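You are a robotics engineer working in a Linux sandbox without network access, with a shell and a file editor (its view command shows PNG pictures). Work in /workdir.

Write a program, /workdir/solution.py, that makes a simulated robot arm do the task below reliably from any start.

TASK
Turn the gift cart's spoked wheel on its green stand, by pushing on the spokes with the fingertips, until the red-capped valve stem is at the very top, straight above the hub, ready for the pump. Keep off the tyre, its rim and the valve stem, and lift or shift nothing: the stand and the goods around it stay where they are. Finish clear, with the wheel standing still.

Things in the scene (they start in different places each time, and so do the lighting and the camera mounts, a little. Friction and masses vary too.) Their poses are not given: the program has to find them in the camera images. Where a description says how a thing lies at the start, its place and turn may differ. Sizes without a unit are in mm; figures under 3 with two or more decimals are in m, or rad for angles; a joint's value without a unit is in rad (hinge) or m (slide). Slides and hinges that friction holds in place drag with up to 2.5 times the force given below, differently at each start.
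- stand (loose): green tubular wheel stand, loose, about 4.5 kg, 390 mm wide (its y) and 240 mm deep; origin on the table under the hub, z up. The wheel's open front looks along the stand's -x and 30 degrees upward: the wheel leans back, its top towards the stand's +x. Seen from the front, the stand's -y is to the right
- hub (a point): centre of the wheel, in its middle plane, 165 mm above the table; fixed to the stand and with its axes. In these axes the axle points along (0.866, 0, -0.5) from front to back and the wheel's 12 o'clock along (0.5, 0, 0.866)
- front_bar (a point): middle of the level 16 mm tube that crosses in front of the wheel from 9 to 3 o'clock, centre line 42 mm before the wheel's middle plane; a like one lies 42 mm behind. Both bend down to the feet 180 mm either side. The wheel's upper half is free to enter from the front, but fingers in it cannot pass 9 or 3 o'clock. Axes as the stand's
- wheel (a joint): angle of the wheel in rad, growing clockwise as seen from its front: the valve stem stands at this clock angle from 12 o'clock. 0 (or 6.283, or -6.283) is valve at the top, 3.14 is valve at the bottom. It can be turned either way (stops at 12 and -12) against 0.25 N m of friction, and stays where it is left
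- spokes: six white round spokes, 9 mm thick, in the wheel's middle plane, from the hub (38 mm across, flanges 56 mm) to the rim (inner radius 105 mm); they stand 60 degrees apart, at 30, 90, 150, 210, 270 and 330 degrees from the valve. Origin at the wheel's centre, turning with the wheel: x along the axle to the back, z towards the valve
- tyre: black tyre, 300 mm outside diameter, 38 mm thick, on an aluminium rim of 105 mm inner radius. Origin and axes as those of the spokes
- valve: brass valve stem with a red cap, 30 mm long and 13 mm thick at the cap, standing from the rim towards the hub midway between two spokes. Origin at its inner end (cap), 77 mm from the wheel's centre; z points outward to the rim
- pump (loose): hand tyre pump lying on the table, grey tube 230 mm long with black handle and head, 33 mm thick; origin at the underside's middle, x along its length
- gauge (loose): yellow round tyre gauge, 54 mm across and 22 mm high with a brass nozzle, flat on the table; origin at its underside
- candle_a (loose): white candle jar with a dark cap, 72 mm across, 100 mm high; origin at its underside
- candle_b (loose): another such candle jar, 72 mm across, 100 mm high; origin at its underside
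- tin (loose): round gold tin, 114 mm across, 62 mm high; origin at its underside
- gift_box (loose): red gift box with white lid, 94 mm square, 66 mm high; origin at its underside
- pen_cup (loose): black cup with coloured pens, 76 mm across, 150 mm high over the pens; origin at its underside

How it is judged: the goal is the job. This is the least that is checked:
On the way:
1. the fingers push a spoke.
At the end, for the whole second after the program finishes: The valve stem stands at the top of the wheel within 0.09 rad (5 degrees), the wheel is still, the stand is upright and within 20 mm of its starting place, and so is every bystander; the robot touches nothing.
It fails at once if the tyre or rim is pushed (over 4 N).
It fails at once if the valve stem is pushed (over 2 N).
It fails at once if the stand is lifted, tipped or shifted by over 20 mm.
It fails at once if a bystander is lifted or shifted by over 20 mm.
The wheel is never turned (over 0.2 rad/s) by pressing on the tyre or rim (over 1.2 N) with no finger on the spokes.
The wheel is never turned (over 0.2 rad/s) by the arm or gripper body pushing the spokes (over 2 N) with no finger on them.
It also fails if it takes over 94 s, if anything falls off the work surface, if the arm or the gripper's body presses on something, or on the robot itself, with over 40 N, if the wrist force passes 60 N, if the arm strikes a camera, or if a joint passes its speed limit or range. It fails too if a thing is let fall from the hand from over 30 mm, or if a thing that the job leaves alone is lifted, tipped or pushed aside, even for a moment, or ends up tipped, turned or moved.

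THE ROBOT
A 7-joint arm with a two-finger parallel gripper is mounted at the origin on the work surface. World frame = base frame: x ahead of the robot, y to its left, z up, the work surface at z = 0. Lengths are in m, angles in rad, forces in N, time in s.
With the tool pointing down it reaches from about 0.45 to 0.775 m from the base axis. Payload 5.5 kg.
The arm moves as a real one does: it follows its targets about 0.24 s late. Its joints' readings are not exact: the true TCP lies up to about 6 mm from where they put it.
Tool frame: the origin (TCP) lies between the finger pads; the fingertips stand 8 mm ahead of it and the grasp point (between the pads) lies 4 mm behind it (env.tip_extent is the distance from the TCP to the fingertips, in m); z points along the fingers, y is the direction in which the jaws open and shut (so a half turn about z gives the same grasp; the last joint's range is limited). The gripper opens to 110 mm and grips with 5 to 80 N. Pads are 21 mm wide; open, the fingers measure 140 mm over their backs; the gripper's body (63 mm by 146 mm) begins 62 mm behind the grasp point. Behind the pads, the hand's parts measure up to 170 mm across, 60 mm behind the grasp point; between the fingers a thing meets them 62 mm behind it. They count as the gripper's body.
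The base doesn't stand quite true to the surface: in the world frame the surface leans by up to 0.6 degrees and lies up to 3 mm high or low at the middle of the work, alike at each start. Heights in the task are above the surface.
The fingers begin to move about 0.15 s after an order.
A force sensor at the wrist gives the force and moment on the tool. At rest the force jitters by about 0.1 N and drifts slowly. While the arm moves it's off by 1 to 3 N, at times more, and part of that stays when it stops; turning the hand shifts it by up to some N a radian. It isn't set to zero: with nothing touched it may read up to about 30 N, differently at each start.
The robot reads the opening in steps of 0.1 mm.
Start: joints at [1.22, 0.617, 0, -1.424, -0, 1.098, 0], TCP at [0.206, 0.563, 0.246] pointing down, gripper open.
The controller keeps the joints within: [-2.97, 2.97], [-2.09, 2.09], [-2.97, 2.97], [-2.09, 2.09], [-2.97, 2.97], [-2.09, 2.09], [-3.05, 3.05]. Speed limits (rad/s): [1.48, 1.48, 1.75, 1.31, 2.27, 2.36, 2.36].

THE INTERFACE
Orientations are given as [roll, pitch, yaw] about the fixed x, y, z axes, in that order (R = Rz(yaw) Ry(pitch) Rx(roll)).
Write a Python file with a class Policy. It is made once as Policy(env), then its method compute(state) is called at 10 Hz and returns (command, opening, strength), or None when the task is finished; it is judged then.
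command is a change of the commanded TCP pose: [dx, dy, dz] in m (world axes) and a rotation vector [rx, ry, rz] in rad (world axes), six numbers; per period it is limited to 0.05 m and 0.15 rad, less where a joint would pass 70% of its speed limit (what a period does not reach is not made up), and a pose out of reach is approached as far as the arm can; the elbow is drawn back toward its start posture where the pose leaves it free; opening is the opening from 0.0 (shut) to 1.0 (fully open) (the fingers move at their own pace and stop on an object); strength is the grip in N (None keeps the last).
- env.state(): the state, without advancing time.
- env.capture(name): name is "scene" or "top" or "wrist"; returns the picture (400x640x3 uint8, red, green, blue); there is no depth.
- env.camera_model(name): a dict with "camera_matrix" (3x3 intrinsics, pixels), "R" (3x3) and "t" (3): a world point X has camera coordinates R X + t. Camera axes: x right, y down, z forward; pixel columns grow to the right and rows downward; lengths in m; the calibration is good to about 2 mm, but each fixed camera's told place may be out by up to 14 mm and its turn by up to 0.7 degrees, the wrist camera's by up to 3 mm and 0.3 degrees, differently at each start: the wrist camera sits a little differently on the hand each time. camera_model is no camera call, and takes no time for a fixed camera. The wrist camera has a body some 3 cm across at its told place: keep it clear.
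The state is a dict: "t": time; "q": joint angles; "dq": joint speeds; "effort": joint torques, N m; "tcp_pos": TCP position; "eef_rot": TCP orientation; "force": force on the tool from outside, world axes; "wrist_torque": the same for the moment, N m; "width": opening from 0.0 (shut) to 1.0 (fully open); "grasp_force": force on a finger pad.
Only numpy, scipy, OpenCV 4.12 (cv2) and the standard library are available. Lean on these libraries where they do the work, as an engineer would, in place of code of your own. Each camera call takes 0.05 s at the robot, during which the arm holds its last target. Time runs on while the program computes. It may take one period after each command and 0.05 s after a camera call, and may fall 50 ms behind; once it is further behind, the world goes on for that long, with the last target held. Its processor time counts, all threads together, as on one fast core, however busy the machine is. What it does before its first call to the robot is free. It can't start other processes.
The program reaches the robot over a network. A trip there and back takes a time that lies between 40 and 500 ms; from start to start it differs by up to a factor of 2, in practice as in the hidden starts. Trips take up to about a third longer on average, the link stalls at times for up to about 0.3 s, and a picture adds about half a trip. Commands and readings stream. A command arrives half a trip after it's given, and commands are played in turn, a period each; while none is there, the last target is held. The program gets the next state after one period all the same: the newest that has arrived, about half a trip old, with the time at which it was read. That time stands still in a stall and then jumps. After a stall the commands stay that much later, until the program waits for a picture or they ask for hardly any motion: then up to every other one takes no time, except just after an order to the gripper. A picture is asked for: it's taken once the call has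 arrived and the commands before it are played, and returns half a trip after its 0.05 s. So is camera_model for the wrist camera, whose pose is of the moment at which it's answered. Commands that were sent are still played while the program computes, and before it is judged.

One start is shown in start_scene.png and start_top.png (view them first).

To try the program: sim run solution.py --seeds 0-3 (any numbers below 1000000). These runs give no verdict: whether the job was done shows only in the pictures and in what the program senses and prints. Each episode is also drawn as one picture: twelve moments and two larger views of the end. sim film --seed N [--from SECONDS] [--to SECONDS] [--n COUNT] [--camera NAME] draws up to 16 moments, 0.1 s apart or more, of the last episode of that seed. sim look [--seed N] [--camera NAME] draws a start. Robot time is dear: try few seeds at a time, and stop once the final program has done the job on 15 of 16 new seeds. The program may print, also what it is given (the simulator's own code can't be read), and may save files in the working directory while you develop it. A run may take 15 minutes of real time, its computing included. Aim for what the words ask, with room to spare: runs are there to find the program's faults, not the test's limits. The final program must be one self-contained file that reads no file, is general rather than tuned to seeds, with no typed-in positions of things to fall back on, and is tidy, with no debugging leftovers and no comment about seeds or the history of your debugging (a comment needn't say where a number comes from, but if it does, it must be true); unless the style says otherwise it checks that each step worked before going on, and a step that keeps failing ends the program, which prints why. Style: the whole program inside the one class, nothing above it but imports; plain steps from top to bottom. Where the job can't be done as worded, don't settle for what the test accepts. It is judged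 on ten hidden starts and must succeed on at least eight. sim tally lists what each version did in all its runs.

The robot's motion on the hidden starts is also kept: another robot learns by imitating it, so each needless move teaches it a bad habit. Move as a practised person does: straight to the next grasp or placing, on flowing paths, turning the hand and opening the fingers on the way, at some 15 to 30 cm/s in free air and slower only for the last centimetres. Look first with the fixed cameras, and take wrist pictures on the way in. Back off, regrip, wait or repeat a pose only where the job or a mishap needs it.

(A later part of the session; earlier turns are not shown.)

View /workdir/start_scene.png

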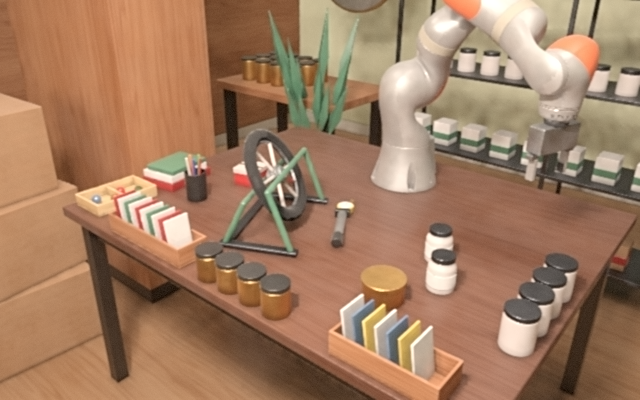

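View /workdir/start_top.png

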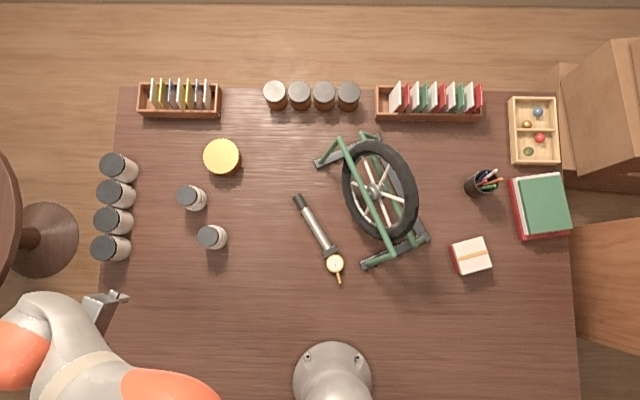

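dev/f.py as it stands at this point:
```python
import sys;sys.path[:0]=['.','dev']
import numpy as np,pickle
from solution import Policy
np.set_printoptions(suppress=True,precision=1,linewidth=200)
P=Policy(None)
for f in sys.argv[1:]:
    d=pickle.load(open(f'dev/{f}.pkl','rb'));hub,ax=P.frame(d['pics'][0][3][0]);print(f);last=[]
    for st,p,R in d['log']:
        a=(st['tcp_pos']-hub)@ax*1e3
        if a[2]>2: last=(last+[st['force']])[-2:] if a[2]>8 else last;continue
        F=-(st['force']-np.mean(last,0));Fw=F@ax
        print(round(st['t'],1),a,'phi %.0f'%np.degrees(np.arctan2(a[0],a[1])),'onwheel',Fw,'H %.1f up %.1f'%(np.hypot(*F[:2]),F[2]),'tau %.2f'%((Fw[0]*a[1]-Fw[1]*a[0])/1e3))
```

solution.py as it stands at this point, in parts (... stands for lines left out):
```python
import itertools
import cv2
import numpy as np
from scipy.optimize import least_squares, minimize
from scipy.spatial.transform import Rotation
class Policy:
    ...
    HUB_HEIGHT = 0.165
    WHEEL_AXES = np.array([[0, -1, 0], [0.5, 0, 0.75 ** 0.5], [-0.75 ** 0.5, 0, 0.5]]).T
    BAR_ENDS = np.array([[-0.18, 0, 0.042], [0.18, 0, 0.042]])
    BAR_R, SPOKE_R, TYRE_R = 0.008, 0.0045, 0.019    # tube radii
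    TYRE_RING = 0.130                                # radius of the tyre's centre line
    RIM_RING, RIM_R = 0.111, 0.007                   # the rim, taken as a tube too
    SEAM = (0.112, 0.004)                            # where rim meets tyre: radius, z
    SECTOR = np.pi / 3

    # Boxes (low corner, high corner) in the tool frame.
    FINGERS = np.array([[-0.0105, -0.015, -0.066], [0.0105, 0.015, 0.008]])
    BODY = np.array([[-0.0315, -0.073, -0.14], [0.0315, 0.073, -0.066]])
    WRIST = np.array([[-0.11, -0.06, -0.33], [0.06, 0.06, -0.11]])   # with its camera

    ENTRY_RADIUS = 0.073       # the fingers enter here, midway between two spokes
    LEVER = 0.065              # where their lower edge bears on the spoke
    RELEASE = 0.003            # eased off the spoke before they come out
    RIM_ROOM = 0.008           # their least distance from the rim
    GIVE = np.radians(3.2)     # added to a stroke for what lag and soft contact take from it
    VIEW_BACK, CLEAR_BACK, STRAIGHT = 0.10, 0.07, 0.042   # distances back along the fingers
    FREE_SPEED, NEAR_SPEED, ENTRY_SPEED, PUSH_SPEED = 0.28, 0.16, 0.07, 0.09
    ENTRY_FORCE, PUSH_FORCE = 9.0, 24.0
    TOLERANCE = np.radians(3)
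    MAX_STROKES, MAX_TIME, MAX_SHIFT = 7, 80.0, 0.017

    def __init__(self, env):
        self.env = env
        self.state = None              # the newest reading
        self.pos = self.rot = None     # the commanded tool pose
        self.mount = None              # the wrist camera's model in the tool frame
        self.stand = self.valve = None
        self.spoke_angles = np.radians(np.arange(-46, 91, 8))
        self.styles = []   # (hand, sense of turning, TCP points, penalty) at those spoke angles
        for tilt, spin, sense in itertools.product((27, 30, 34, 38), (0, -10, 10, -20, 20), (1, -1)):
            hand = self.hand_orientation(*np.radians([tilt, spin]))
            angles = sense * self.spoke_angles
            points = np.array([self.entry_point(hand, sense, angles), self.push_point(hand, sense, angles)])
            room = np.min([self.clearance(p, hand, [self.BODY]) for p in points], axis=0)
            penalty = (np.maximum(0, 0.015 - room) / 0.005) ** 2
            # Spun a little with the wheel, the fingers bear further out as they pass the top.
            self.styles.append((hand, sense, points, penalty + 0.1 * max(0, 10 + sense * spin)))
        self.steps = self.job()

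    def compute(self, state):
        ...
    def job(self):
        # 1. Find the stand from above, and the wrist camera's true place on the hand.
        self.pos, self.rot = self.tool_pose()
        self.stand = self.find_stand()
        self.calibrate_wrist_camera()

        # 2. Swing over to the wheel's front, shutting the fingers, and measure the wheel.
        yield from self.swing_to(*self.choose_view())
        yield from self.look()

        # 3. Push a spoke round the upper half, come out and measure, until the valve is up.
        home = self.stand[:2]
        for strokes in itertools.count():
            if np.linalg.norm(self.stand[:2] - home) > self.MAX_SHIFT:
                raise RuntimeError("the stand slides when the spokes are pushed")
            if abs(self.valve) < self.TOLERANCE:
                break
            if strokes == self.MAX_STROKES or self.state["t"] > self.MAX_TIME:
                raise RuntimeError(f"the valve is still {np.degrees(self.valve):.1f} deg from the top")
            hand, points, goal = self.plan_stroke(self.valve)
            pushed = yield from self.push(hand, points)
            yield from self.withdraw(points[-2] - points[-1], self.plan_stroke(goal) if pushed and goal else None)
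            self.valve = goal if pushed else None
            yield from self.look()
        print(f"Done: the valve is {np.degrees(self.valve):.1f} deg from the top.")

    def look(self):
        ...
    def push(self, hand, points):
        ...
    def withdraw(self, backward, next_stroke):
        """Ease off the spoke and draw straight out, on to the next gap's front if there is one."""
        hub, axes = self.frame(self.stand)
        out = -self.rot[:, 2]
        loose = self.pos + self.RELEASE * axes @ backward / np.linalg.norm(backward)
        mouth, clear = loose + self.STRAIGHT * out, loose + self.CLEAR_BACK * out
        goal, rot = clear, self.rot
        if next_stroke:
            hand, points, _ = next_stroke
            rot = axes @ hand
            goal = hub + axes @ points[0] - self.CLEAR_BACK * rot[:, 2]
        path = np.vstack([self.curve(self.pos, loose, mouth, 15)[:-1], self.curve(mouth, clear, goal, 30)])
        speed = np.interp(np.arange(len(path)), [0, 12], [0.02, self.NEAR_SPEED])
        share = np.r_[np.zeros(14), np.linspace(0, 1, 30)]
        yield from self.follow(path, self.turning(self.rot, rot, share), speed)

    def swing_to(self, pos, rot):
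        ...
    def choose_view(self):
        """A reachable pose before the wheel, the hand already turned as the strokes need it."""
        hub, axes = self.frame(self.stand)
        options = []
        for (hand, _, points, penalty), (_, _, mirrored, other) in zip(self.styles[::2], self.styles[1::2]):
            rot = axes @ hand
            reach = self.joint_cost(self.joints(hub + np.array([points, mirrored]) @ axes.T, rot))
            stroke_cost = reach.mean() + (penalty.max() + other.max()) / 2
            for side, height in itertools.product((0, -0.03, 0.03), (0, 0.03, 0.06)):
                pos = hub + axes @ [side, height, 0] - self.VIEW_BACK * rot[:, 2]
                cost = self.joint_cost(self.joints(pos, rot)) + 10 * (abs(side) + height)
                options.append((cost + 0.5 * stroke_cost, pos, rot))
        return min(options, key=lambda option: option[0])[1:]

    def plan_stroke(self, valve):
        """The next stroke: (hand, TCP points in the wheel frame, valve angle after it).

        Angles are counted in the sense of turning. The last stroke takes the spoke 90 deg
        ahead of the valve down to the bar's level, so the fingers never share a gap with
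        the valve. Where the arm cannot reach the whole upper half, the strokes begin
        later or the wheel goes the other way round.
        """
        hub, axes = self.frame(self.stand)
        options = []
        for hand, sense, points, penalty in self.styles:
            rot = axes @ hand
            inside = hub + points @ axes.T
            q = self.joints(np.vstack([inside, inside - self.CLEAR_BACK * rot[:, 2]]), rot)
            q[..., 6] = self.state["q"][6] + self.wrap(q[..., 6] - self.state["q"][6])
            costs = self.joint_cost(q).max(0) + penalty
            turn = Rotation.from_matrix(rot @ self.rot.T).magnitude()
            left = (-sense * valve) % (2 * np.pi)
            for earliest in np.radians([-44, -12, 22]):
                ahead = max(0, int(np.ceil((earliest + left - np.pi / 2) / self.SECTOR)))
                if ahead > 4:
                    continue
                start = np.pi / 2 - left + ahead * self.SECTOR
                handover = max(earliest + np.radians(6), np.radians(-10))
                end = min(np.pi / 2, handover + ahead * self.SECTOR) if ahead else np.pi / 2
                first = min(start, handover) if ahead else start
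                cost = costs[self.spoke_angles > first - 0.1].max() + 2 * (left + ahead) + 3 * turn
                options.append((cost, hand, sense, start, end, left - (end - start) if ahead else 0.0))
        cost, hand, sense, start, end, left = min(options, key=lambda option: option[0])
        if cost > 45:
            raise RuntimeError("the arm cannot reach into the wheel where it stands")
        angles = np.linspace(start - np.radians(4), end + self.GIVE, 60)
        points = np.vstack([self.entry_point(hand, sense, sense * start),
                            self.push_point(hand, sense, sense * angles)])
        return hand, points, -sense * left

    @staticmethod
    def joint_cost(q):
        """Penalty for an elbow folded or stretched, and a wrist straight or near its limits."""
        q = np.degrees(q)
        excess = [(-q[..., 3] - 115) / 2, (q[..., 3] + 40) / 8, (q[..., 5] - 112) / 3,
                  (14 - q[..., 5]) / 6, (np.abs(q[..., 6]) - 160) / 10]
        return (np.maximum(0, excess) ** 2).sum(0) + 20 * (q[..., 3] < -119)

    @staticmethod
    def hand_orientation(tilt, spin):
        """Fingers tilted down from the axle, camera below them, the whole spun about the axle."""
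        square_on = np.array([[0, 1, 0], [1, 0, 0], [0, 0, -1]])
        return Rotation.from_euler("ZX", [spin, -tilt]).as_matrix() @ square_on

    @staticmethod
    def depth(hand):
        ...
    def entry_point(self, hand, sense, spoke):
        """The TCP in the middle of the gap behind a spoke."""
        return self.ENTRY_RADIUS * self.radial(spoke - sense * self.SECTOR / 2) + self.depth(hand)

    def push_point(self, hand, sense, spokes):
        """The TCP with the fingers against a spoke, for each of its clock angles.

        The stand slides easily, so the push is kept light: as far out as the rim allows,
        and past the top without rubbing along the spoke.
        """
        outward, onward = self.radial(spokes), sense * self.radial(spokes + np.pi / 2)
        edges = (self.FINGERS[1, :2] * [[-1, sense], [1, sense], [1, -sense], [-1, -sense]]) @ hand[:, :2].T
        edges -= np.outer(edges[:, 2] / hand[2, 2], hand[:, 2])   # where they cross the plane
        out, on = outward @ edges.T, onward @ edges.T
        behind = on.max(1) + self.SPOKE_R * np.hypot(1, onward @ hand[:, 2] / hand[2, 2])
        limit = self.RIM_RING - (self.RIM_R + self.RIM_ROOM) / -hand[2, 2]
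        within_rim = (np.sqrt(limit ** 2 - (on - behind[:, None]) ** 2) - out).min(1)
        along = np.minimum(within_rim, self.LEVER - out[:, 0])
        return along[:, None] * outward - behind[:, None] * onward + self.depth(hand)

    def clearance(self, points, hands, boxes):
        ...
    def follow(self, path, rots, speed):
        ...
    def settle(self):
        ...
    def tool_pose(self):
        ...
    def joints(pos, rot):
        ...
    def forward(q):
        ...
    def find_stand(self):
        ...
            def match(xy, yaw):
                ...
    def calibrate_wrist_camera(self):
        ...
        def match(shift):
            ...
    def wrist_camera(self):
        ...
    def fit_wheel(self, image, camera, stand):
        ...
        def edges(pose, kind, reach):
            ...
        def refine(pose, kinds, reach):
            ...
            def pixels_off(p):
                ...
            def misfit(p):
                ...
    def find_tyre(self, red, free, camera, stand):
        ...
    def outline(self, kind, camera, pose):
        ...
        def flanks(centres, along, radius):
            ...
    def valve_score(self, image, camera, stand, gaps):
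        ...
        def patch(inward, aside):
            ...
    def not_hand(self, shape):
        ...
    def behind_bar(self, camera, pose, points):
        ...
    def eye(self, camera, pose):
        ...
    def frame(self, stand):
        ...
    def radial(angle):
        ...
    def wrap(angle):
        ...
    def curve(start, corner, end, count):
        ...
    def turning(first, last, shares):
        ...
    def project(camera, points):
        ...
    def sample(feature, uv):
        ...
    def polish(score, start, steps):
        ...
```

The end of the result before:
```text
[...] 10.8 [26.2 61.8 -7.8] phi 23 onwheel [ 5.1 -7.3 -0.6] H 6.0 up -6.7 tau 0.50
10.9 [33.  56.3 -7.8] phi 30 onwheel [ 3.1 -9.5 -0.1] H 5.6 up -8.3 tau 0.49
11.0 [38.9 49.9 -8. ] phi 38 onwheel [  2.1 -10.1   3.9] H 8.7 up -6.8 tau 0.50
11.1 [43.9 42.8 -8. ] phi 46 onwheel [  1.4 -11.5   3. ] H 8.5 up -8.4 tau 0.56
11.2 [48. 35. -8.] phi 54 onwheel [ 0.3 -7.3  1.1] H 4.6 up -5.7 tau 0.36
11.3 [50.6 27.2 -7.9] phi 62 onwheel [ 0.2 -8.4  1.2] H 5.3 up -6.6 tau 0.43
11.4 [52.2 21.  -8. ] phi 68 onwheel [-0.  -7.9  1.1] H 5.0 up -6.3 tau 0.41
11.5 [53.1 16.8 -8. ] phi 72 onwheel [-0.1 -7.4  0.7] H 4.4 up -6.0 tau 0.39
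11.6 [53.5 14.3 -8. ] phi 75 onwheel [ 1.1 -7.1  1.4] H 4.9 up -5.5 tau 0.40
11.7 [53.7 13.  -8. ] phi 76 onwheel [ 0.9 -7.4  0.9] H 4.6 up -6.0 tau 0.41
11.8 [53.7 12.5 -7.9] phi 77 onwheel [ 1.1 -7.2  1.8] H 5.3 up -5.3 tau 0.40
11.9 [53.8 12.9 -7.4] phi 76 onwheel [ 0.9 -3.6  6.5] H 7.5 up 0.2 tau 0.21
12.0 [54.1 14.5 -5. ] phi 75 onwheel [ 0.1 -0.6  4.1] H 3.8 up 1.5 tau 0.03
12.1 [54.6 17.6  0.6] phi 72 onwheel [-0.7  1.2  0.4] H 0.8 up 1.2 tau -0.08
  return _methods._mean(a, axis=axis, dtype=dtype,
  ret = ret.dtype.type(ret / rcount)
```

```bash
cd /workdir; python3 - <<'E'
s=open('solution.py').read()
def rep(a,b):
    global s
    assert s.count(a)==1,a
    s=s.replace(a,b)
def between(a,b,new):
    global s
    i=s.index(a);j=s.index(b,i);s=s[:i]+new+s[j:]
between("    ENTRY_RADIUS =","    VIEW_BACK",'''    # Spokes are pushed only on their way down from the top to the bar. There the push
    # partly presses the stand onto the table; a level push across the top can slide it.
    FIRST_ANGLE, LAST_ANGLE = np.radians(20), np.radians(90)
    GIVE = np.radians(3.2)     # added to a stroke for what lag and soft contact take from it
    ENTRY_RADIUS = 0.072       # the fingers enter here, midway between two spokes
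    LEVER = 0.068              # their leading edge bears on the spoke here
    RIM_ROOM = 0.009           # their least distance from the rim while pushing
    RELEASE = 0.005            # they ease off the spoke by this much before coming out
''')
between("        self.spoke_angles =","        self.steps =",'''        self.styles = []               # (hand, sense of turning, a stroke's TCP points, penalty)
        for tilt, spin, sense in itertools.product((27, 30, 34, 38), (0, -10, 10, -20, 20), (1, -1)):
            hand = self.hand_orientation(*np.radians([tilt, spin]))
            angles = sense * np.linspace(self.FIRST_ANGLE, self.LAST_ANGLE, 8)
            points = np.vstack([self.entry_point(hand, sense, angles), self.push_point(hand, sense, angles)])
            room = self.clearance(points, hand, [self.BODY]).min()
            self.styles.append((hand, sense, points, (max(0, 0.016 - room) / 0.005) ** 2))
''')
rep("Push a spoke round the upper half, come out","Push a spoke down to the bar, come out")
rep("stroke_cost = reach.mean() + (penalty.max() + other.max()) / 2","stroke_cost = reach.mean() + (penalty + other) / 2")
between("    def plan_stroke","    @staticmethod\n    def joint_cost",'''    def plan_stroke(self, valve):
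        """The next stroke: (hand, TCP points in the wheel frame, valve angle after it).

        The last stroke takes the spoke 90 deg ahead of the valve down to the bar, and those
        before it take spokes further ahead, so the fingers never share a gap with the valve.
        The wheel goes the long way round only if the arm cannot reach the other side.
        """
        hub, axes = self.frame(self.stand)
        options = []
        for hand, sense, points, penalty in self.styles:
            rot = axes @ hand
            inside = hub + points @ axes.T
            q = self.joints(np.vstack([inside, inside - self.CLEAR_BACK * rot[:, 2]]), rot)
            q[:, 6] = self.state["q"][6] + self.wrap(q[:, 6] - self.state["q"][6])
            turn = Rotation.from_matrix(rot @ self.rot.T).magnitude()
            left = (-sense * valve) % (2 * np.pi)
            more = max(0, int(np.ceil((left + self.FIRST_ANGLE - self.LAST_ANGLE) / self.SECTOR)))
            if more < 5:
                cost = self.joint_cost(q).max() + penalty + 2 * left + 3 * more + 3 * turn
                options.append((cost, hand, sense, self.LAST_ANGLE - left + more * self.SECTOR, more))
        cost, hand, sense, start, more = min(options, key=lambda option: option[0])
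        if cost > 45:
            raise RuntimeError("the arm cannot reach into the wheel where it stands")
        angles = np.linspace(start - np.radians(4), self.LAST_ANGLE + self.GIVE, 40)
        points = np.vstack([self.entry_point(hand, sense, sense * start),
                            self.push_point(hand, sense, sense * angles)])
        return hand, points, -sense * more * self.SECTOR

''')
rep('''        The stand slides easily, so the push is kept light: as far out as the rim allows,
        and past the top without rubbing along the spoke.
''','''        The leading edge keeps to one spot on the spoke, as rubbing would drag the stand.
''')
between("        path = np.vstack([self.curve(self.pos, loose","        yield from self.follow(path, self.turning(self.rot, rot, share)",'''        path = np.vstack([self.pos, np.linspace(loose, mouth, 14)[:-1], self.curve(mouth, clear, goal, 30)])
        speed = np.interp(np.arange(len(path)), [1, 2, 10], [0.02, 0.04, self.NEAR_SPEED])
        share = np.r_[np.zeros(14), np.linspace(0, 1, 30)]
''')
rep("7, 80.0, 0.017","8, 80.0, 0.017")
open('solution.py','w').write(s)
E
OMP_NUM_THREADS=1 python3 dev/dry.py 1 | awk 'NR<42 || NR%3==0'; sed -i 's/if a\[2\]>2:/if a[2]>2 or np.hypot(*a[:2])>120:/' dev/f.py
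```

```text
5 0.581 0 v -176 t 3.1 15.0 q4 -117.0 -82.0 q6 11.0 63.0 q7 167.0 cl [59. 11. 13. 44. 10.] zmax 0.3 [(27, 10, 4, -78), (27, 10, 0, -78), (27, 10, 0, -78)] 
29 0.587 -2 v 132 t 3.5 14.7 q4 -116.0 -82.0 q6 13.0 63.0 q7 161.0 cl [45. 11. 13. 44. 10.] zmax 0.28 [(27, 10, -49, -78), (27, 10, 0, -78), (27, 10, 0, -78)] 
3 0.638 -4 v -160 t 3.5 14.8 q4 -113.0 -82.0 q6 9.0 63.0 q7 164.0 cl [45. 12. 14. 44. 10.] zmax 0.28 [(27, 10, 22, 75), (27, 10, 0, 75), (27, 10, 0, 75)] 
7 0.669 4 v -122 t 3.9 11.8 q4 -108.0 -82.0 q6 17.0 63.0 q7 162.0 cl [42. 10. 13. 44. 10.] zmax 0.28 [(27, -10, -3, 78), (27, -10, 0, 78)] 
37 0.608 5 v 119 t 3.8 11.4 q4 -113.0 -82.0 q6 12.0 63.0 q7 164.0 cl [43. 12. 14. 38. 10.] zmax 0.28 [(30, -10, -1, -76), (30, -10, 0, -76)] 
0 0.643 9 v -178 t 3.9 15.7 q4 -109.0 -82.0 q6 19.0 63.0 q7 149.0 cl [29. 11. 13. 44. 10.] zmax 0.28 [(27, -10, 1, 78), (27, -10, 0, 78), (27, -10, 0, 78)] 
19 0.596 11 v 111 t 3.7 11.1 q4 -113.0 -82.0 q6 14.0 63.0 q7 148.0 cl [37. 12. 14. 38. 10.] zmax 0.29 [(30, -10, -10, -76), (30, -10, 0, -76)] 
12 0.559 -11 v -149 t 3.2 14.1 q4 -116.0 -82.0 q6 17.0 63.0 q7 154.0 cl [55. 10.  9. 29. 10.] zmax 0.28 [(34, 10, 34, 76), (34, 10, 0, 76), (34, 10, 0, 76)] 
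55 0.676 -12 v -141 t 3.3 14.4 q4 -107.0 -82.0 q6 12.0 63.0 q7 156.0 cl [47. 12. 18. 44. 10.] zmax 0.28 [(27, 0, 41, 78), (27, 0, 0, 78), (27, 0, 0, 78)] 
64 0.594 -12 v -168 t 3.1 14.4 q4 -115.0 -82.0 q6 15.0 63.0 q7 145.0 cl [45. 12. 14. 38. 10.] zmax 0.28 [(30, 10, 13, 76), (30, 10, 0, 76), (30, 10, 0, 76)] 
14 0.555 -19 v 140 t 3.0 14.3 q4 -115.0 -82.0 q6 23.0 63.0 q7 130.0 cl [56. 11. 13. 44. 10.] zmax 0.28 [(27, 10, -42, -78), (27, 10, 0, -78), (27, 10, 0, -78)] 
13 0.681 -20 v 154 t 3.0 14.2 q4 -103.0 -82.0 q6 24.0 63.0 q7 134.0 cl [44. 12. 18. 44. 10.] zmax 0.28 [(27, 0, -27, -78), (27, 0, 0, -78), (27, 0, 0, -78)] 
50 0.63 21 v -104 t 3.6 11.0 q4 -110.0 -82.0 q6 22.0 63.0 q7 128.0 cl [43. 12. 18. 44. 10.] zmax 0.31 [(27, 0, 16, 78), (27, 0, 0, 78)] 
74 0.554 -23 v -136 t 3.6 14.4 q4 -116.0 -82.0 q6 23.0 63.0 q7 135.0 cl [63. 11.  9. 29. 10.] zmax 0.28 [(34, 10, 47, 76), (34, 10, 0, 76), (34, 10, 0, 76)] 
1 0.599 -32 v -166 t 3.4 14.8 q4 -115.0 -82.0 q6 20.0 63.0 q7 109.0 cl [47. 12. 18. 44. 10.] zmax 0.28 [(27, 0, 14, 78), (27, 0, 0, 78), (27, 0, 0, 78)] 
6 0.589 32 v 164 t 3.6 15.0 q4 -114.0 -82.0 q6 21.0 63.0 q7 115.0 cl [42. 11. 14. 38. 10.] zmax 0.33 [(30, 0, -17, -78), (30, 0, 0, -78), (30, 0, 0, -78)] 
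77 0.523 33 v -132 t 3.7 14.9 q4 -113.0 -82.0 q6 33.0 65.0 q7 110.0 cl [47. 11. 13. 44. 10.] zmax 0.34 [(27, -10, 49, 78), (27, -10, 0, 78), (27, -10, 0, 78)] 
8 0.591 37 v 173 t 3.3 14.7 q4 -116.0 -82.0 q6 24.0 63.0 q7 102.0 cl [38. 12. 18. 44. 10.] zmax 0.33 [(27, 0, -7, -78), (27, 0, 0, -78), (27, 0, 0, -78)] 
76 0.609 -39 v -161 t 3.2 14.6 q4 -112.0 -82.0 q6 26.0 63.0 q7 102.0 cl [54. 12. 18. 44. 10.] zmax 0.28 [(27, 0, 20, 78), (27, 0, 0, 78), (27, 0, 0, 78)] 
59 0.536 39 v -166 t 3.5 15.2 q4 -115.0 -82.0 q6 38.0 64.0 q7 108.0 cl [51. 10. 14. 38. 10.] zmax 0.35 [(30, -10, 14, 78), (30, -10, 0, 78), (30, -10, 0, 78)] 
18 0.541 -39 v -112 t 3.0 10.5 q4 -117.0 -82.0 q6 31.0 63.0 q7 109.0 cl [44. 12. 14. 38. 10.] zmax 0.28 [(30, 10, 9, 76), (30, 10, 0, 76)] 
53 0.57 -40 v 132 t 2.8 14.1 q4 -111.0 -82.0 q6 38.0 63.0 q7 105.0 cl [52. 11. 13. 44. 10.] zmax 0.28 [(27, 10, -49, -78), (27, 10, 0, -78), (27, 10, 0, -78)] 
39 0.597 -42 v -151 t 3.2 14.5 q4 -113.0 -82.0 q6 28.0 63.0 q7 97.0 cl [52. 12. 18. 44. 10.] zmax 0.28 [(27, 0, 30, 78), (27, 0, 0, 78), (27, 0, 0, 78)] 
11 0.615 43 v 164 t 3.3 14.7 q4 -110.0 -82.0 q6 29.0 63.0 q7 99.0 cl [48. 12. 18. 44. 10.] zmax 0.34 [(27, 0, -16, -78), (27, 0, 0, -78), (27, 0, 0, -78)] 
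78 0.519 -44 v 117 t 3.4 11.2 q4 -110.0 -82.0 q6 40.0 63.0 q7 101.0 cl [41. 11. 13. 44. 10.] zmax 0.28 [(27, 10, -2, -78), (27, 10, 0, -78)] 
28 0.509 50 v 160 t 3.3 14.4 q4 -114.0 -82.0 q6 44.0 68.0 q7 110.0 cl [42. 11.  9. 29. 10.] zmax 0.35 [(34, -20, -23, -74), (34, -20, -1, -74), (34, -20, -1, -74)] 
44 0.56 -52 v -152 t 2.6 13.9 q4 -116.0 -82.0 q6 34.0 63.0 q7 86.0 cl [48. 12. 18. 44. 10.] zmax 0.28 [(27, 0, 29, 78), (27, 0, 0, 78), (27, 0, 0, 78)] 
35 0.511 -53 v -157 t 2.9 13.9 q4 -115.0 -82.0 q6 45.0 63.0 q7 103.0 cl [47. 11.  9. 38. 10.] zmax 0.28 [(30, 20, 25, 74), (30, 20, 1, 74), (30, 20, 1, 74)] 
48 0.578 -54 v -114 t 3.4 11.0 q4 -112.0 -82.0 q6 36.0 63.0 q7 86.0 cl [46. 12. 18. 44. 10.] zmax 0.28 [(27, 0, 6, 78), (27, 0, 0, 78)] 
72 0.458 56 v -145 t 3.5 14.7 q4 -115.0 -82.0 q6 46.0 77.0 q7 99.0 cl [43. 10. 14. 38. 10.] zmax 0.37 [(30, -10, 36, 78), (30, -10, 0, 78), (30, -10, 0, 78)] 
34 0.602 61 v 147 t 3.2 14.4 q4 -105.0 -81.0 q6 42.0 71.0 q7 83.0 cl [44. 12. 18. 44. 10.] zmax 0.36 [(27, 0, -35, -78), (27, 0, 0, -78), (27, 0, 0, -78)] 
27 0.547 67 v 104 t 3.6 11.1 q4 -112.0 -82.0 q6 44.0 73.0 q7 75.0 cl [51. 12. 18. 44. 10.] zmax 0.36 [(27, 0, -17, -78), (27, 0, 0, -78)] 
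60 0.625 -68 v 162 t 3.7 15.1 q4 -88.0 -76.0 q6 55.0 63.0 q7 79.0 cl [51. 12. 18. 44. 10.] zmax 0.28 [(27, 0, -18, -78), (27, 0, 0, -78), (27, 0, 0, -78)] 
16 0.566 68 v 110 t 3.7 11.3 q4 -108.0 -82.0 q6 45.0 74.0 q7 75.0 cl [46. 12. 18. 44. 10.] zmax 0.36 [(27, 0, -10, -78), (27, 0, 0, -78)] 
79 0.538 69 v 108 t 3.5 11.1 q4 -113.0 -82.0 q6 45.0 74.0 q7 73.0 cl [50. 12. 18. 44. 10.] zmax 0.36 [(27, 0, -13, -78), (27, 0, 0, -78)] 
43 0.507 -72 v 117 t 3.4 11.0 q4 -106.0 -82.0 q6 51.0 63.0 q7 69.0 cl [46. 12. 18. 44. 10.] zmax 0.28 [(27, 0, -3, -78), (27, 0, 0, -78)] 
49 0.603 -74 v -155 t 2.8 14.0 q4 -100.0 -82.0 q6 50.0 64.0 q7 74.0 cl [45. 12. 18. 44. 10.] zmax 0.28 [(27, 0, 26, 78), (27, 0, 0, 78), (27, 0, 0, 78)] 
61 0.501 -75 v 175 t 3.2 15.1 q4 -102.0 -82.0 q6 58.0 67.0 q7 77.0 cl [54. 11. 13. 44. 10.] zmax 0.28 [(27, 10, -4, -78), (27, 10, 0, -78), (27, 10, 0, -78)] 
69 0.59 -76 v 150 t 2.9 14.1 q4 -90.0 -79.0 q6 58.0 66.0 q7 73.0 cl [46. 12. 18. 44. 10.] zmax 0.28 [(27, 0, -31, -78), (27, 0, 0, -78), (27, 0, 0, -78)] 
65 0.568 76 v -99 t 3.6 11.0 q4 -94.0 -81.0 q6 57.0 76.0 q7 70.0 cl [43. 12. 18. 44. 10.] zmax 0.36 [(27, 0, 22, 78), (27, 0, 0, 78)] 
54 0.457 76 v 134 t 3.3 14.1 q4 -115.0 -82.0 q6 56.0 82.0 q7 86.0 cl [41. 13.  9. 38. 10.] zmax 0.36 [(30, -20, -49, -74), (30, -20, -1, -74), (30, -20, -1, -74)] 
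9 0.521 77 v 122 t 3.8 11.6 q4 -112.0 -82.0 q6 49.0 78.0 q7 67.0 cl [48. 12. 18. 44. 10.] zmax 0.36 [(27, 0, 2, -78), (27, 0, 0, -78)] 
51 0.568 -84 v 116 t 3.6 11.2 q4 -91.0 -78.0 q6 62.0 70.0 q7 66.0 cl [46. 12. 18. 44. 10.] zmax 0.28 [(27, 0, -4, -78), (27, 0, 0, -78)] 
70 0.498 -89 v -142 t 3.0 14.2 q4 -111.0 -82.0 q6 55.0 70.0 q7 58.0 cl [48. 12. 18. 44. 10.] zmax 0.28 [(27, 0, 40, 78), (27, 0, 0, 78), (27, 0, 0, 78)] 
75 0.551 -93 v 120 t 3.4 11.0 q4 -91.0 -76.0 q6 63.0 75.0 q7 59.0 cl [43. 12. 18. 44. 10.] zmax 0.28 [(27, 0, 0, -78), (27, 0, 0, -78)] 
58 0.596 -98 v 99 t 3.3 10.7 q4 -82.0 -63.0 q6 63.0 81.0 q7 60.0 cl [45. 12. 18. 44. 10.] zmax 0.28 [(27, 0, -21, -78), (27, 0, 0, -78)] 
23 0.525 -105 v -154 t 3.4 14.6 q4 -99.0 -82.0 q6 63.0 81.0 q7 50.0 cl [44. 12. 18. 44. 10.] zmax 0.28 [(27, 0, 27, 78), (27, 0, 0, 78), (27, 0, 0, 78)] 
40 0.52 117 v 105 t 3.3 10.8 q4 -95.0 -66.0 q6 63.0 96.0 q7 43.0 cl [48. 12. 18. 44. 10.] zmax 0.36 [(27, 0, -15, -78), (27, 0, 0, -78)] 
21 0.526 128 v -136 t 3.6 14.7 q4 -84.0 -65.0 q6 63.0 98.0 q7 39.0 cl [42. 12. 18. 44. 10.] zmax 0.34 [(27, 0, 46, 78), (27, 0, 0, 78), (27, 0, 0, 78)] 
45 0.558 137 v 177 t 3.7 15.2 q4 -81.0 -51.0 q6 63.0 105.0 q7 33.0 cl [45. 12. 18. 44. 10.] zmax 0.34 [(27, 0, -3, -78), (27, 0, 0, -78), (27, 0, 0, -78)] 
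30 0.459 137 v -135 t 3.6 14.8 q4 -95.0 -72.0 q6 63.0 96.0 q7 30.0 cl [49. 12. 18. 44. 10.] zmax 0.32 [(27, 0, 47, 78), (27, 0, 0, 78), (27, 0, 0, 78)] 
4 0.538 149 v 115 t 3.7 11.2 q4 -81.0 -57.0 q6 63.0 104.0 q7 24.0 cl [42. 12. 18. 44. 10.] zmax 0.32 [(27, 0, -5, -78), (27, 0, 0, -78)] 
24 0.567 161 v -121 t 3.7 11.4 q4 -81.0 -37.0 q6 63.0 113.0 q7 8.0 cl [48. 13. 14. 44. 10.] zmax 0.3 [(27, 10, 0, 75), (27, 10, 0, 75)] 
10 0.492 169 v -142 t 3.8 14.9 q4 -85.0 -64.0 q6 63.0 101.0 q7 11.0 cl [44. 12. 18. 44. 10.] zmax 0.28 [(27, 0, 39, 78), (27, 0, 0, 78), (27, 0, 0, 78)]
```

```bash
cd /workdir; cat solution.py dev/tail.py > dev/try.py; sim run dev/try.py --seeds 203,205,2; python3 dev/f.py r_544_38
```

```text
seed 203: ran (19.23 s, 0.6 s of it while the program computed)
  peaks (forces smoothed over 0.04 s; joint_speed as a share of its limit): {'wrist_N': 11.69, 'joint_speed': 0.31}
  printed:
    coarse [0.544 0.018 0.165 0.678] file r_544_38
    mount [-1.5  0.5 -3. ]
    t 4.6 fit [553.4  -1.3 164.2] [38.7 -0.1 -0.1] 39.5 [0.  0.  0.  0.9 0.  0. ] lost 0.3 mm 0.0 deg
    push valve -140.5 tilt 30 spin -10 41 -> 78
    t 9.1 fit [552.6  -1.8 164.5] [38.7 -0.2 -0.1] -0.1 [0.  0.  0.  0.  0.9 0. ] lost 0.3 mm 0.0 deg
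    push valve -120.1 tilt 30 spin -10 -1 -> 78
    t 13.7 fit [552.5  -1.9 164.4] [38.7 -0.2 -0.1] -0.2 [0.  0.  0.  0.  0.  0.6] lost 0.3 mm 0.0 deg
    push valve -60.2 tilt 30 spin -10 -1 -> 78
    t 17.9 fit [552.1  -1.7 164.4] [38.5 -0.1 -0.1] -0.2 [0.6 0.  0.  0.  0.  0. ] lost 0.3 mm 0.0 deg
    Done: the valve is -0.2 deg from the top.
    q4min -113 q6 33..65 |q7| 115 |q3| 25
seed 205: ran (18.51 s, 0.47 s of it while the program computed)
  peaks (forces smoothed over 0.04 s; joint_speed as a share of its limit): {'wrist_N': 17.65, 'joint_speed': 0.51}
  printed:
    coarse [ 0.587  0.059  0.165 -2.875] file r_586_-164
    mount [ 2.6 -1.4  1.5]
    t 4.0 fit [587.4  52.6 165.3] [-164.3    0.    -0. ] 47.0 [0. 0. 1. 0. 0. 0.] lost 0.3 mm 0.0 deg
    push valve 167.0 tilt 30 spin -10 -15 -> -76
    t 8.5 fit [587.8  52.9 165.2] [-164.3    0.1   -0. ] 1.5 [0. 0. 1. 0. 0. 0.] lost 0.3 mm 0.0 deg
    push valve 121.5 tilt 30 spin -10 1 -> -76
    t 13.0 fit [588.3  52.6 165.2] [-164.3    0.1   -0. ] 1.4 [0.  0.7 0.  0.  0.  0. ] lost 0.3 mm 0.0 deg
    push valve 61.4 tilt 30 spin -10 1 -> -76
    t 17.1 fit [587.9  52.6 164.9] [-164.3    0.1   -0. ] 1.6 [0.6 0.  0.  0.  0.  0. ] lost 0.3 mm 0.0 deg
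    Done: the valve is 1.6 deg from the top.
    q4min -82 q6 63..111 |q7| 5 |q3| 12
seed 2: ran (18.64 s, 0.58 s of it while the program computed)
  peaks (forces smoothed over 0.04 s; joint_speed as a share of its limit): {'wrist_N': 8.59, 'joint_speed': 0.29}
  printed:
    coarse [ 0.602  0.005  0.165 -1.56 ] file r_601_-89
    mount [-2.2  0.8 -0.1]
    t 3.9 fit [593.9   1.1 165.7] [-90.1   0.1   0.1] 15.0 [-0.2 -0.3  0.   0.9  0.   0. ] lost 0.3 mm 0.0 deg
    push valve -165.0 tilt 27 spin 0 16 -> 79
    t 8.7 fit [593.9   1.4 165.2] [-89.9  -0.    0.1] 0.6 [0. 0. 0. 0. 1. 0.] lost 0.3 mm 0.0 deg
    push valve -119.4 tilt 27 spin 0 1 -> 79
    t 13.1 fit [593.8   1.6 165.3] [-89.9   0.    0.1] 0.7 [0.  0.  0.  0.  0.  0.5] lost 0.3 mm 0.0 deg
    push valve -59.3 tilt 27 spin 0 1 -> 79
    t 17.2 fit [594.    2.6 166.1] [-89.9   0.    0.1] 0.6 [ 0.7 -0.   0.   0.   0.  -0.1] lost 0.3 mm 0.0 deg
    Done: the valve is 0.6 deg from the top.
    q4min -94 q6 56..73 |q7| 70 |q3| 17
seed 2 drawn, picture: /workdir/pics/film_18_2.png
seed 203 drawn, picture: /workdir/pics/film_18_203.png
seed 205 drawn, picture: /workdir/pics/film_18_205.png
3 run
r_544_38
6.2 [45.9 56.5  1.9] phi 39 onwheel [ 0.5 -0.7  0.4] H 0.9 up -0.4 tau 0.06
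6.3 [45.6 52.5 -3.1] phi 41 onwheel [ 1.  -0.9  0.7] H 1.5 up -0.4 tau 0.09
6.4 [46.5 46.6 -5.9] phi 45 onwheel [ 0.2 -0.9  0.9] H 1.3 up -0.3 tau 0.05
6.5 [48.5 39.7 -7.3] phi 51 onwheel [-0.2  0.5  0.2] H 0.2 up 0.6 tau -0.03
6.6 [50.6 32.7 -8. ] phi 57 onwheel [  1.6 -11.1  -4.2] H 2.5 up -11.7 tau 0.61
6.7 [52.6 25.4 -8.3] phi 64 onwheel [-0.3 -9.3 -3.2] H 1.8 up -9.6 tau 0.48
6.8 [53.8 19.9 -8.4] phi 70 onwheel [-0.5 -9.  -2.5] H 2.4 up -9.0 tau 0.48
6.9 [54.4 16.1 -8.4] phi 74 onwheel [-0.3 -8.8 -3.1] H 1.7 up -9.2 tau 0.48
7.0 [54.7 13.8 -8.4] phi 76 onwheel [ 0.1 -8.8 -3.2] H 1.6 up -9.2 tau 0.48
7.1 [54.8 12.6 -8.4] phi 77 onwheel [-0.5 -9.  -2.9] H 2.0 up -9.3 tau 0.49
7.2 [54.8 12.2 -8.4] phi 77 onwheel [-0.5 -9.  -3. ] H 2.0 up -9.3 tau 0.49
7.3 [54.8 12.4 -8.4] phi 77 onwheel [-0.6 -7.3 -1.8] H 2.2 up -7.3 tau 0.39
7.4 [54.8 13.  -8.4] phi 77 onwheel [-0.6 -4.  -0.9] H 1.4 up -3.9 tau 0.21
7.5 [54.7 14.2 -8.2] phi 75 onwheel [-0.3 -0.4  0.6] H 0.7 up -0.1 tau 0.02
7.6 [54.6 15.8 -7. ] phi 74 onwheel [0.1 0.1 0.4] H 0.3 up 0.3 tau -0.01
7.7 [54.9 18.  -4.2] phi 72 onwheel [-0.4 -0.   0.5] H 0.6 up 0.3 tau -0.01
7.8 [55.4 21.3  1. ] phi 69 onwheel [-0.9 -0.2 -0.2] H 0.9 up -0.2 tau -0.01
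10.2 [ 0.7 70.6 -1.7] phi 1 onwheel [0.5 0.3 0.3] H 0.5 up 0.4 tau 0.04
10.3 [ 4.2 70.5 -4.6] phi 3 onwheel [ 0.2  0.2 -0.1] H 0.3 up 0.1 tau 0.01
10.4 [10.  70.4 -6.1] phi 8 onwheel [ 0.7 -0.7 -0.8] H 0.8 up -1.0 tau 0.06
10.6 [16.7 68.6 -6.8] phi 14 onwheel [ 4.  -2.5 -0.9] H 4.1 up -2.6 tau 0.32
10.7 [22.7 65.3 -7.2] phi 19 onwheel [ 9.7 -4.1 -4.1] H 9.9 up -5.6 tau 0.73
10.8 [29.4 60.5 -7.3] phi 26 onwheel [ 9.3 -6.2 -3.6] H 9.3 up -7.2 tau 0.74
10.8 [35.4 54.9 -7.5] phi 33 onwheel [ 6.8 -7.4  2.7] H 9.1 up -5.0 tau 0.63
10.9 [40.8 48.5 -7.6] phi 40 onwheel [ 6.9 -8.7  2.6] H 9.6 up -6.2 tau 0.69
11.1 [45.3 41.4 -7.6] phi 48 onwheel [ 4.9 -9.7  4.3] H 9.9 up -6.3 tau 0.64
11.2 [49.  33.7 -7.6] phi 55 onwheel [  3.4 -10.4   1.2] H 7.1 up -8.4 tau 0.63
11.2 [51.5 26.2 -7.6] phi 63 onwheel [ 2.6 -9.7  1.9] H 7.0 up -7.4 tau 0.57
11.3 [53.  20.2 -7.6] phi 69 onwheel [ 2.4 -9.   2.3] H 7.0 up -6.6 tau 0.53
11.4 [53.7 16.2 -7.5] phi 73 onwheel [ 2.7 -9.   2.5] H 7.2 up -6.6 tau 0.53
11.6 [54.  13.8 -7.5] phi 76 onwheel [ 2.9 -8.8  2.4] H 7.1 up -6.5 tau 0.52
11.7 [54.2 12.5 -7.5] phi 77 onwheel [ 3.2 -9.3  2. ] H 7.2 up -7.1 tau 0.55
11.8 [54.2 12.1 -7.5] phi 77 onwheel [ 3.3 -9.4  2.2] H 7.4 up -7.1 tau 0.55
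11.8 [54.3 12.2 -7.5] phi 77 onwheel [ 3.  -7.5  2.6] H 6.7 up -5.2 tau 0.45
11.9 [54.2 12.8 -7.5] phi 77 onwheel [ 2.7 -3.6  3.3] H 5.4 up -1.5 tau 0.23
12.1 [54.3 14.  -7.2] phi 76 onwheel [ 0.9 -1.   2.4] H 2.8 up 0.3 tau 0.07
12.2 [54.5 15.6 -6. ] phi 74 onwheel [ 0.1 -0.3  1. ] H 1.1 up 0.2 tau 0.02
12.2 [54.8 17.8 -3.1] phi 72 onwheel [0.5 0.2 0.2] H 0.5 up 0.3 tau -0.00
14.8 [ 0.6 70.7 -1.5] phi 0 onwheel [ 1.7  0.6 -0.3] H 1.8 up 0.4 tau 0.12
14.9 [ 4.2 70.4 -4.4] phi 3 onwheel [ 0.5  0.6 -0.6] H 1.0 up 0.2 tau 0.03
15.0 [ 9.9 70.4 -6. ] phi 8 onwheel [ 0.9  0.  -0.7] H 1.1 up -0.3 tau 0.06
15.1 [16.6 68.6 -6.7] phi 14 onwheel [ 3.3 -1.1 -1.1] H 3.3 up -1.5 tau 0.24
15.2 [22.6 65.3 -7.1] phi 19 onwheel [ 9.1 -4.5 -4.8] H 9.3 up -6.2 tau 0.70
15.3 [29.3 60.5 -7.3] phi 26 onwheel [ 9.4 -5.5 -3.3] H 9.4 up -6.4 tau 0.73
15.4 [35.4 55.  -7.4] phi 33 onwheel [ 7.  -7.5  3.4] H 9.6 up -4.8 tau 0.65
15.5 [40.8 48.6 -7.6] phi 40 onwheel [ 6.4 -7.9  3.4] H 9.4 up -5.1 tau 0.63
15.6 [45.4 41.4 -7.6] phi 48 onwheel [ 5.3 -9.2  4.4] H 9.9 up -5.8 tau 0.64
15.7 [49.  33.7 -7.5] phi 56 onwheel [ 4.9 -9.3  1. ] H 7.4 up -7.6 tau 0.62
15.8 [51.6 26.1 -7.5] phi 63 onwheel [ 2.4 -9.6  1.6] H 6.6 up -7.5 tau 0.56
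15.9 [53.  20.2 -7.5] phi 69 onwheel [ 2.9 -7.8  2. ] H 6.3 up -5.8 tau 0.47
16.0 [53.7 16.1 -7.5] phi 73 onwheel [ 3.1 -8.5  2.4] H 7.0 up -6.2 tau 0.51
16.1 [54.1 13.7 -7.5] phi 76 onwheel [ 3.  -8.5  2.4] H 7.0 up -6.2 tau 0.50
16.2 [54.3 12.4 -7.5] phi 77 onwheel [ 3.2 -8.8  2.2] H 7.0 up -6.5 tau 0.52
16.3 [54.3 12.  -7.5] phi 78 onwheel [ 3.3 -8.8  2. ] H 7.0 up -6.7 tau 0.52
16.4 [54.3 12.1 -7.5] phi 77 onwheel [ 3.2 -7.3  2.3] H 6.5 up -5.2 tau 0.44
16.5 [54.3 12.7 -7.4] phi 77 onwheel [ 2.9 -3.5  2.9] H 5.1 up -1.6 tau 0.23
16.6 [54.3 13.8 -7.2] phi 76 onwheel [ 1.5 -0.5  2.6] H 2.9 up 0.9 tau 0.05
16.7 [54.6 15.4 -6. ] phi 74 onwheel [0.1 0.3 0.6] H 0.4 up 0.6 tau -0.02
16.8 [54.8 17.5 -3.3] phi 72 onwheel [-0.   0.6  0.5] H 0.2 up 0.8 tau -0.03
16.9 [55.3 20.6  1.6] phi 70 onwheel [0.4 0.  0.8] H 0.8 up 0.4 tau 0.01
```

```bash
cd /workdir; python3 dev/f.py r_586_-164; sim film --seed 205 --camera wrist --from 10.0 --to 11.5 --n 16
```

View /workdir/pics/film_18_205.png

```text
r_586_-164
5.4 [-16.6  69.9   0.6] phi -13 onwheel [-0.5  0.4  0.7] H 0.6 up 0.7 tau -0.03
5.5 [-19.1  65.9  -3.7] phi -16 onwheel [-0.3 -0.1  0.3] H 0.4 up 0.0 tau -0.02
5.6 [-23.5  61.1  -6.1] phi -21 onwheel [ 0.3 -0.2  1. ] H 1.0 up 0.3 tau 0.01
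5.7 [-28.7  55.7  -7.3] phi -27 onwheel [ -6.8 -11.6  -4.8] H 7.0 up -12.5 tau -0.72
5.8 [-34.3  49.6  -7.7] phi -35 onwheel [-3.  -7.2  0.1] H 4.8 up -6.2 tau -0.40
5.9 [-39.5  42.6  -8. ] phi -43 onwheel [-2.6 -9.3 -1.2] H 4.5 up -8.7 tau -0.48
6.0 [-43.9  35.   -8.1] phi -51 onwheel [-1.7 -9.7 -0.9] H 4.4 up -8.8 tau -0.48
6.1 [-47.3  27.5  -8.2] phi -60 onwheel [-0.8 -8.7 -1.6] H 3.0 up -8.3 tau -0.43
6.2 [-49.4  21.8  -8.6] phi -66 onwheel [-3.9 -6.4  4.9] H 8.4 up -3.1 tau -0.40
6.3 [-50.6  18.   -8.6] phi -70 onwheel [ -8.5 -11.3   2.4] H 11.5 up -8.6 tau -0.72
6.4 [-51.1  15.5  -8.6] phi -73 onwheel [-10.7 -11.7   2.7] H 13.4 up -8.7 tau -0.76
6.5 [-51.4  14.3  -8.6] phi -74 onwheel [-12.1 -11.9   3.2] H 14.9 up -8.7 tau -0.78
6.6 [-51.9  13.6  -8.5] phi -75 onwheel [-2.2 -3.2  1.9] H 4.0 up -1.8 tau -0.20
6.7 [-52.2  13.6  -8.5] phi -75 onwheel [-2.2 -2.1  1.8] H 3.4 up -1.0 tau -0.14
6.8 [-52.   14.3  -8.5] phi -75 onwheel [-0.6  0.3  1.8] H 1.5 up 1.2 tau 0.01
6.9 [-51.8  15.6  -8.2] phi -73 onwheel [0.4 0.4 0.5] H 0.4 up 0.6 tau 0.03
7.0 [-51.5  17.2  -7.1] phi -71 onwheel [0.4 0.4 1.1] H 0.8 up 0.9 tau 0.03
7.1 [-51.   19.4  -4.3] phi -69 onwheel [0.8 0.5 0.8] H 0.9 up 0.8 tau 0.04
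7.2 [-50.5  22.5   0.7] phi -66 onwheel [0.9 0.7 1.2] H 1.1 up 1.2 tau 0.05
9.7 [ 0.8 70.4 -2. ] phi 1 onwheel [-0.2  0.4  0.7] H 0.5 up 0.7 tau -0.01
9.8 [-3.4 68.6 -5. ] phi -3 onwheel [0.7 0.2 1.3] H 1.3 up 0.8 tau 0.05
9.9 [-9.4 66.4 -6.6] phi -8 onwheel [ 0.3 -0.6  1.3] H 1.4 up 0.1 tau 0.01
10.0 [-15.6  63.3  -7.3] phi -14 onwheel [-8.5 -6.  -3.6] H 8.5 up -7.0 tau -0.63
10.1 [-22.3  59.1  -7.5] phi -21 onwheel [-7.7 -5.9 -3.6] H 7.7 up -6.9 tau -0.59
10.2 [-28.7  53.9  -7.6] phi -28 onwheel [-6.1 -6.8 -3.5] H 6.1 up -7.6 tau -0.52
10.3 [-34.6  47.9  -7.8] phi -36 onwheel [-5.3 -7.7  0.4] H 6.7 up -6.5 tau -0.52
10.4 [-39.6  41.3  -7.9] phi -44 onwheel [-4.2 -8.4  0.9] H 6.5 up -6.8 tau -0.50
10.5 [-43.8  34.   -7.9] phi -52 onwheel [-4.  -8.3 -0.4] H 5.5 up -7.4 tau -0.50
10.6 [-47.1  26.9  -8. ] phi -60 onwheel [-4.3 -7.5  0. ] H 5.7 up -6.5 tau -0.47
10.7 [-49.1  21.3  -8.3] phi -67 onwheel [-6.  -7.6  5.4] H 10.4 up -3.9 tau -0.50
10.8 [-50.3  17.5  -8.2] phi -71 onwheel [-11.  -11.6   2.8] H 13.8 up -8.7 tau -0.78
10.9 [-50.8  15.1  -8.3] phi -73 onwheel [-11.1 -11.5   2.8] H 13.8 up -8.5 tau -0.75
11.0 [-51.3  14.   -8.2] phi -75 onwheel [-10.9 -12.7   1.9] H 13.5 up -10.0 tau -0.80
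11.1 [-51.9  13.2  -8.1] phi -76 onwheel [-2.4 -4.3  1.3] H 4.1 up -3.0 tau -0.25
11.2 [-52.   13.3  -8.1] phi -76 onwheel [-2.  -3.4  1.8] H 3.8 up -2.0 tau -0.20
11.3 [-51.8  14.   -8.1] phi -75 onwheel [-0.9 -0.6  1.4] H 1.7 up 0.1 tau -0.04
11.4 [-51.6  15.3  -7.8] phi -74 onwheel [ 0.2 -0.   0.6] H 0.6 up 0.3 tau 0.00
11.5 [-51.2  16.9  -6.7] phi -72 onwheel [0.1 0.3 0.9] H 0.6 up 0.7 tau 0.02
11.6 [-50.8  19.1  -4. ] phi -69 onwheel [0.4 0.7 1.6] H 1.1 up 1.4 tau 0.04
11.7 [-50.3  22.2   1. ] phi -66 onwheel [0.2 0.3 1.8] H 1.4 up 1.1 tau 0.02
14.2 [ 0.2 70.2 -1.7] phi 0 onwheel [-1.1  0.9  0.5] H 1.1 up 1.0 tau -0.08
14.3 [-3.9 68.4 -4.7] phi -3 onwheel [-1.1 -0.2 -0.1] H 1.1 up -0.2 tau -0.08
14.4 [-9.9 66.2 -6.3] phi -9 onwheel [-1.2  0.3  0.6] H 1.2 up 0.6 tau -0.07
14.5 [-16.1  63.1  -6.9] phi -14 onwheel [-9.4 -5.9 -3.7] H 9.4 up -7.0 tau -0.69
14.6 [-22.8  58.9  -7.2] phi -21 onwheel [-7.3 -5.5 -4.5] H 7.4 up -7.0 tau -0.56
14.7 [-29.2  53.7  -7.3] phi -29 onwheel [-6.6 -5.9 -2.7] H 6.6 up -6.5 tau -0.53
14.8 [-35.   47.7  -7.5] phi -36 onwheel [-6.8 -7.6  0.7] H 8.1 up -6.2 tau -0.59
14.9 [-40.1  41.1  -7.6] phi -44 onwheel [-5.1 -7.7  0. ] H 6.4 up -6.7 tau -0.52
15.0 [-44.3  33.8  -7.6] phi -53 onwheel [-4.7 -8.4  0.1] H 6.3 up -7.2 tau -0.53
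15.1 [-47.5  26.7  -7.6] phi -61 onwheel [-4.2 -7.  -0.2] H 5.3 up -6.2 tau -0.45
15.2 [-49.6  21.1  -8. ] phi -67 onwheel [-6.8 -6.3  4.2] H 9.6 up -3.4 tau -0.46
15.3 [-50.7  17.3  -7.9] phi -71 onwheel [-10.7 -10.6   2.7] H 13.1 up -7.8 tau -0.72
15.4 [-51.3  15.   -7.9] phi -74 onwheel [-11.4 -10.5   2.4] H 13.6 up -7.9 tau -0.71
15.5 [-51.7  13.8  -7.9] phi -75 onwheel [-11.7 -12.    1.6] H 13.9 up -9.6 tau -0.78
15.6 [-52.4  13.   -7.8] phi -76 onwheel [-3.2 -3.6  0.9] H 4.1 up -2.7 tau -0.23
15.7 [-52.4  13.2  -7.8] phi -76 onwheel [-2.7 -2.4  1.1] H 3.5 up -1.5 tau -0.16
15.8 [-52.2  13.9  -7.8] phi -75 onwheel [-1.5 -0.   1. ] H 1.7 up 0.5 tau -0.02
15.9 [-52.   15.1  -7.5] phi -74 onwheel [-0.4  0.8  0.2] H 0.4 up 0.8 tau 0.04
16.0 [-51.7  16.7  -6.4] phi -72 onwheel [0.  1.  0.5] H 0.1 up 1.2 tau 0.05
16.1 [-51.3  18.9  -3.7] phi -70 onwheel [-0.3  1.   0.3] H 0.4 up 1.0 tau 0.04
16.2 [-50.7  21.9   1.2] phi -67 onwheel [-0.4  0.4  0.7] H 0.6 up 0.7 tau 0.01
picture: /workdir/pics/part_9_205.png
```

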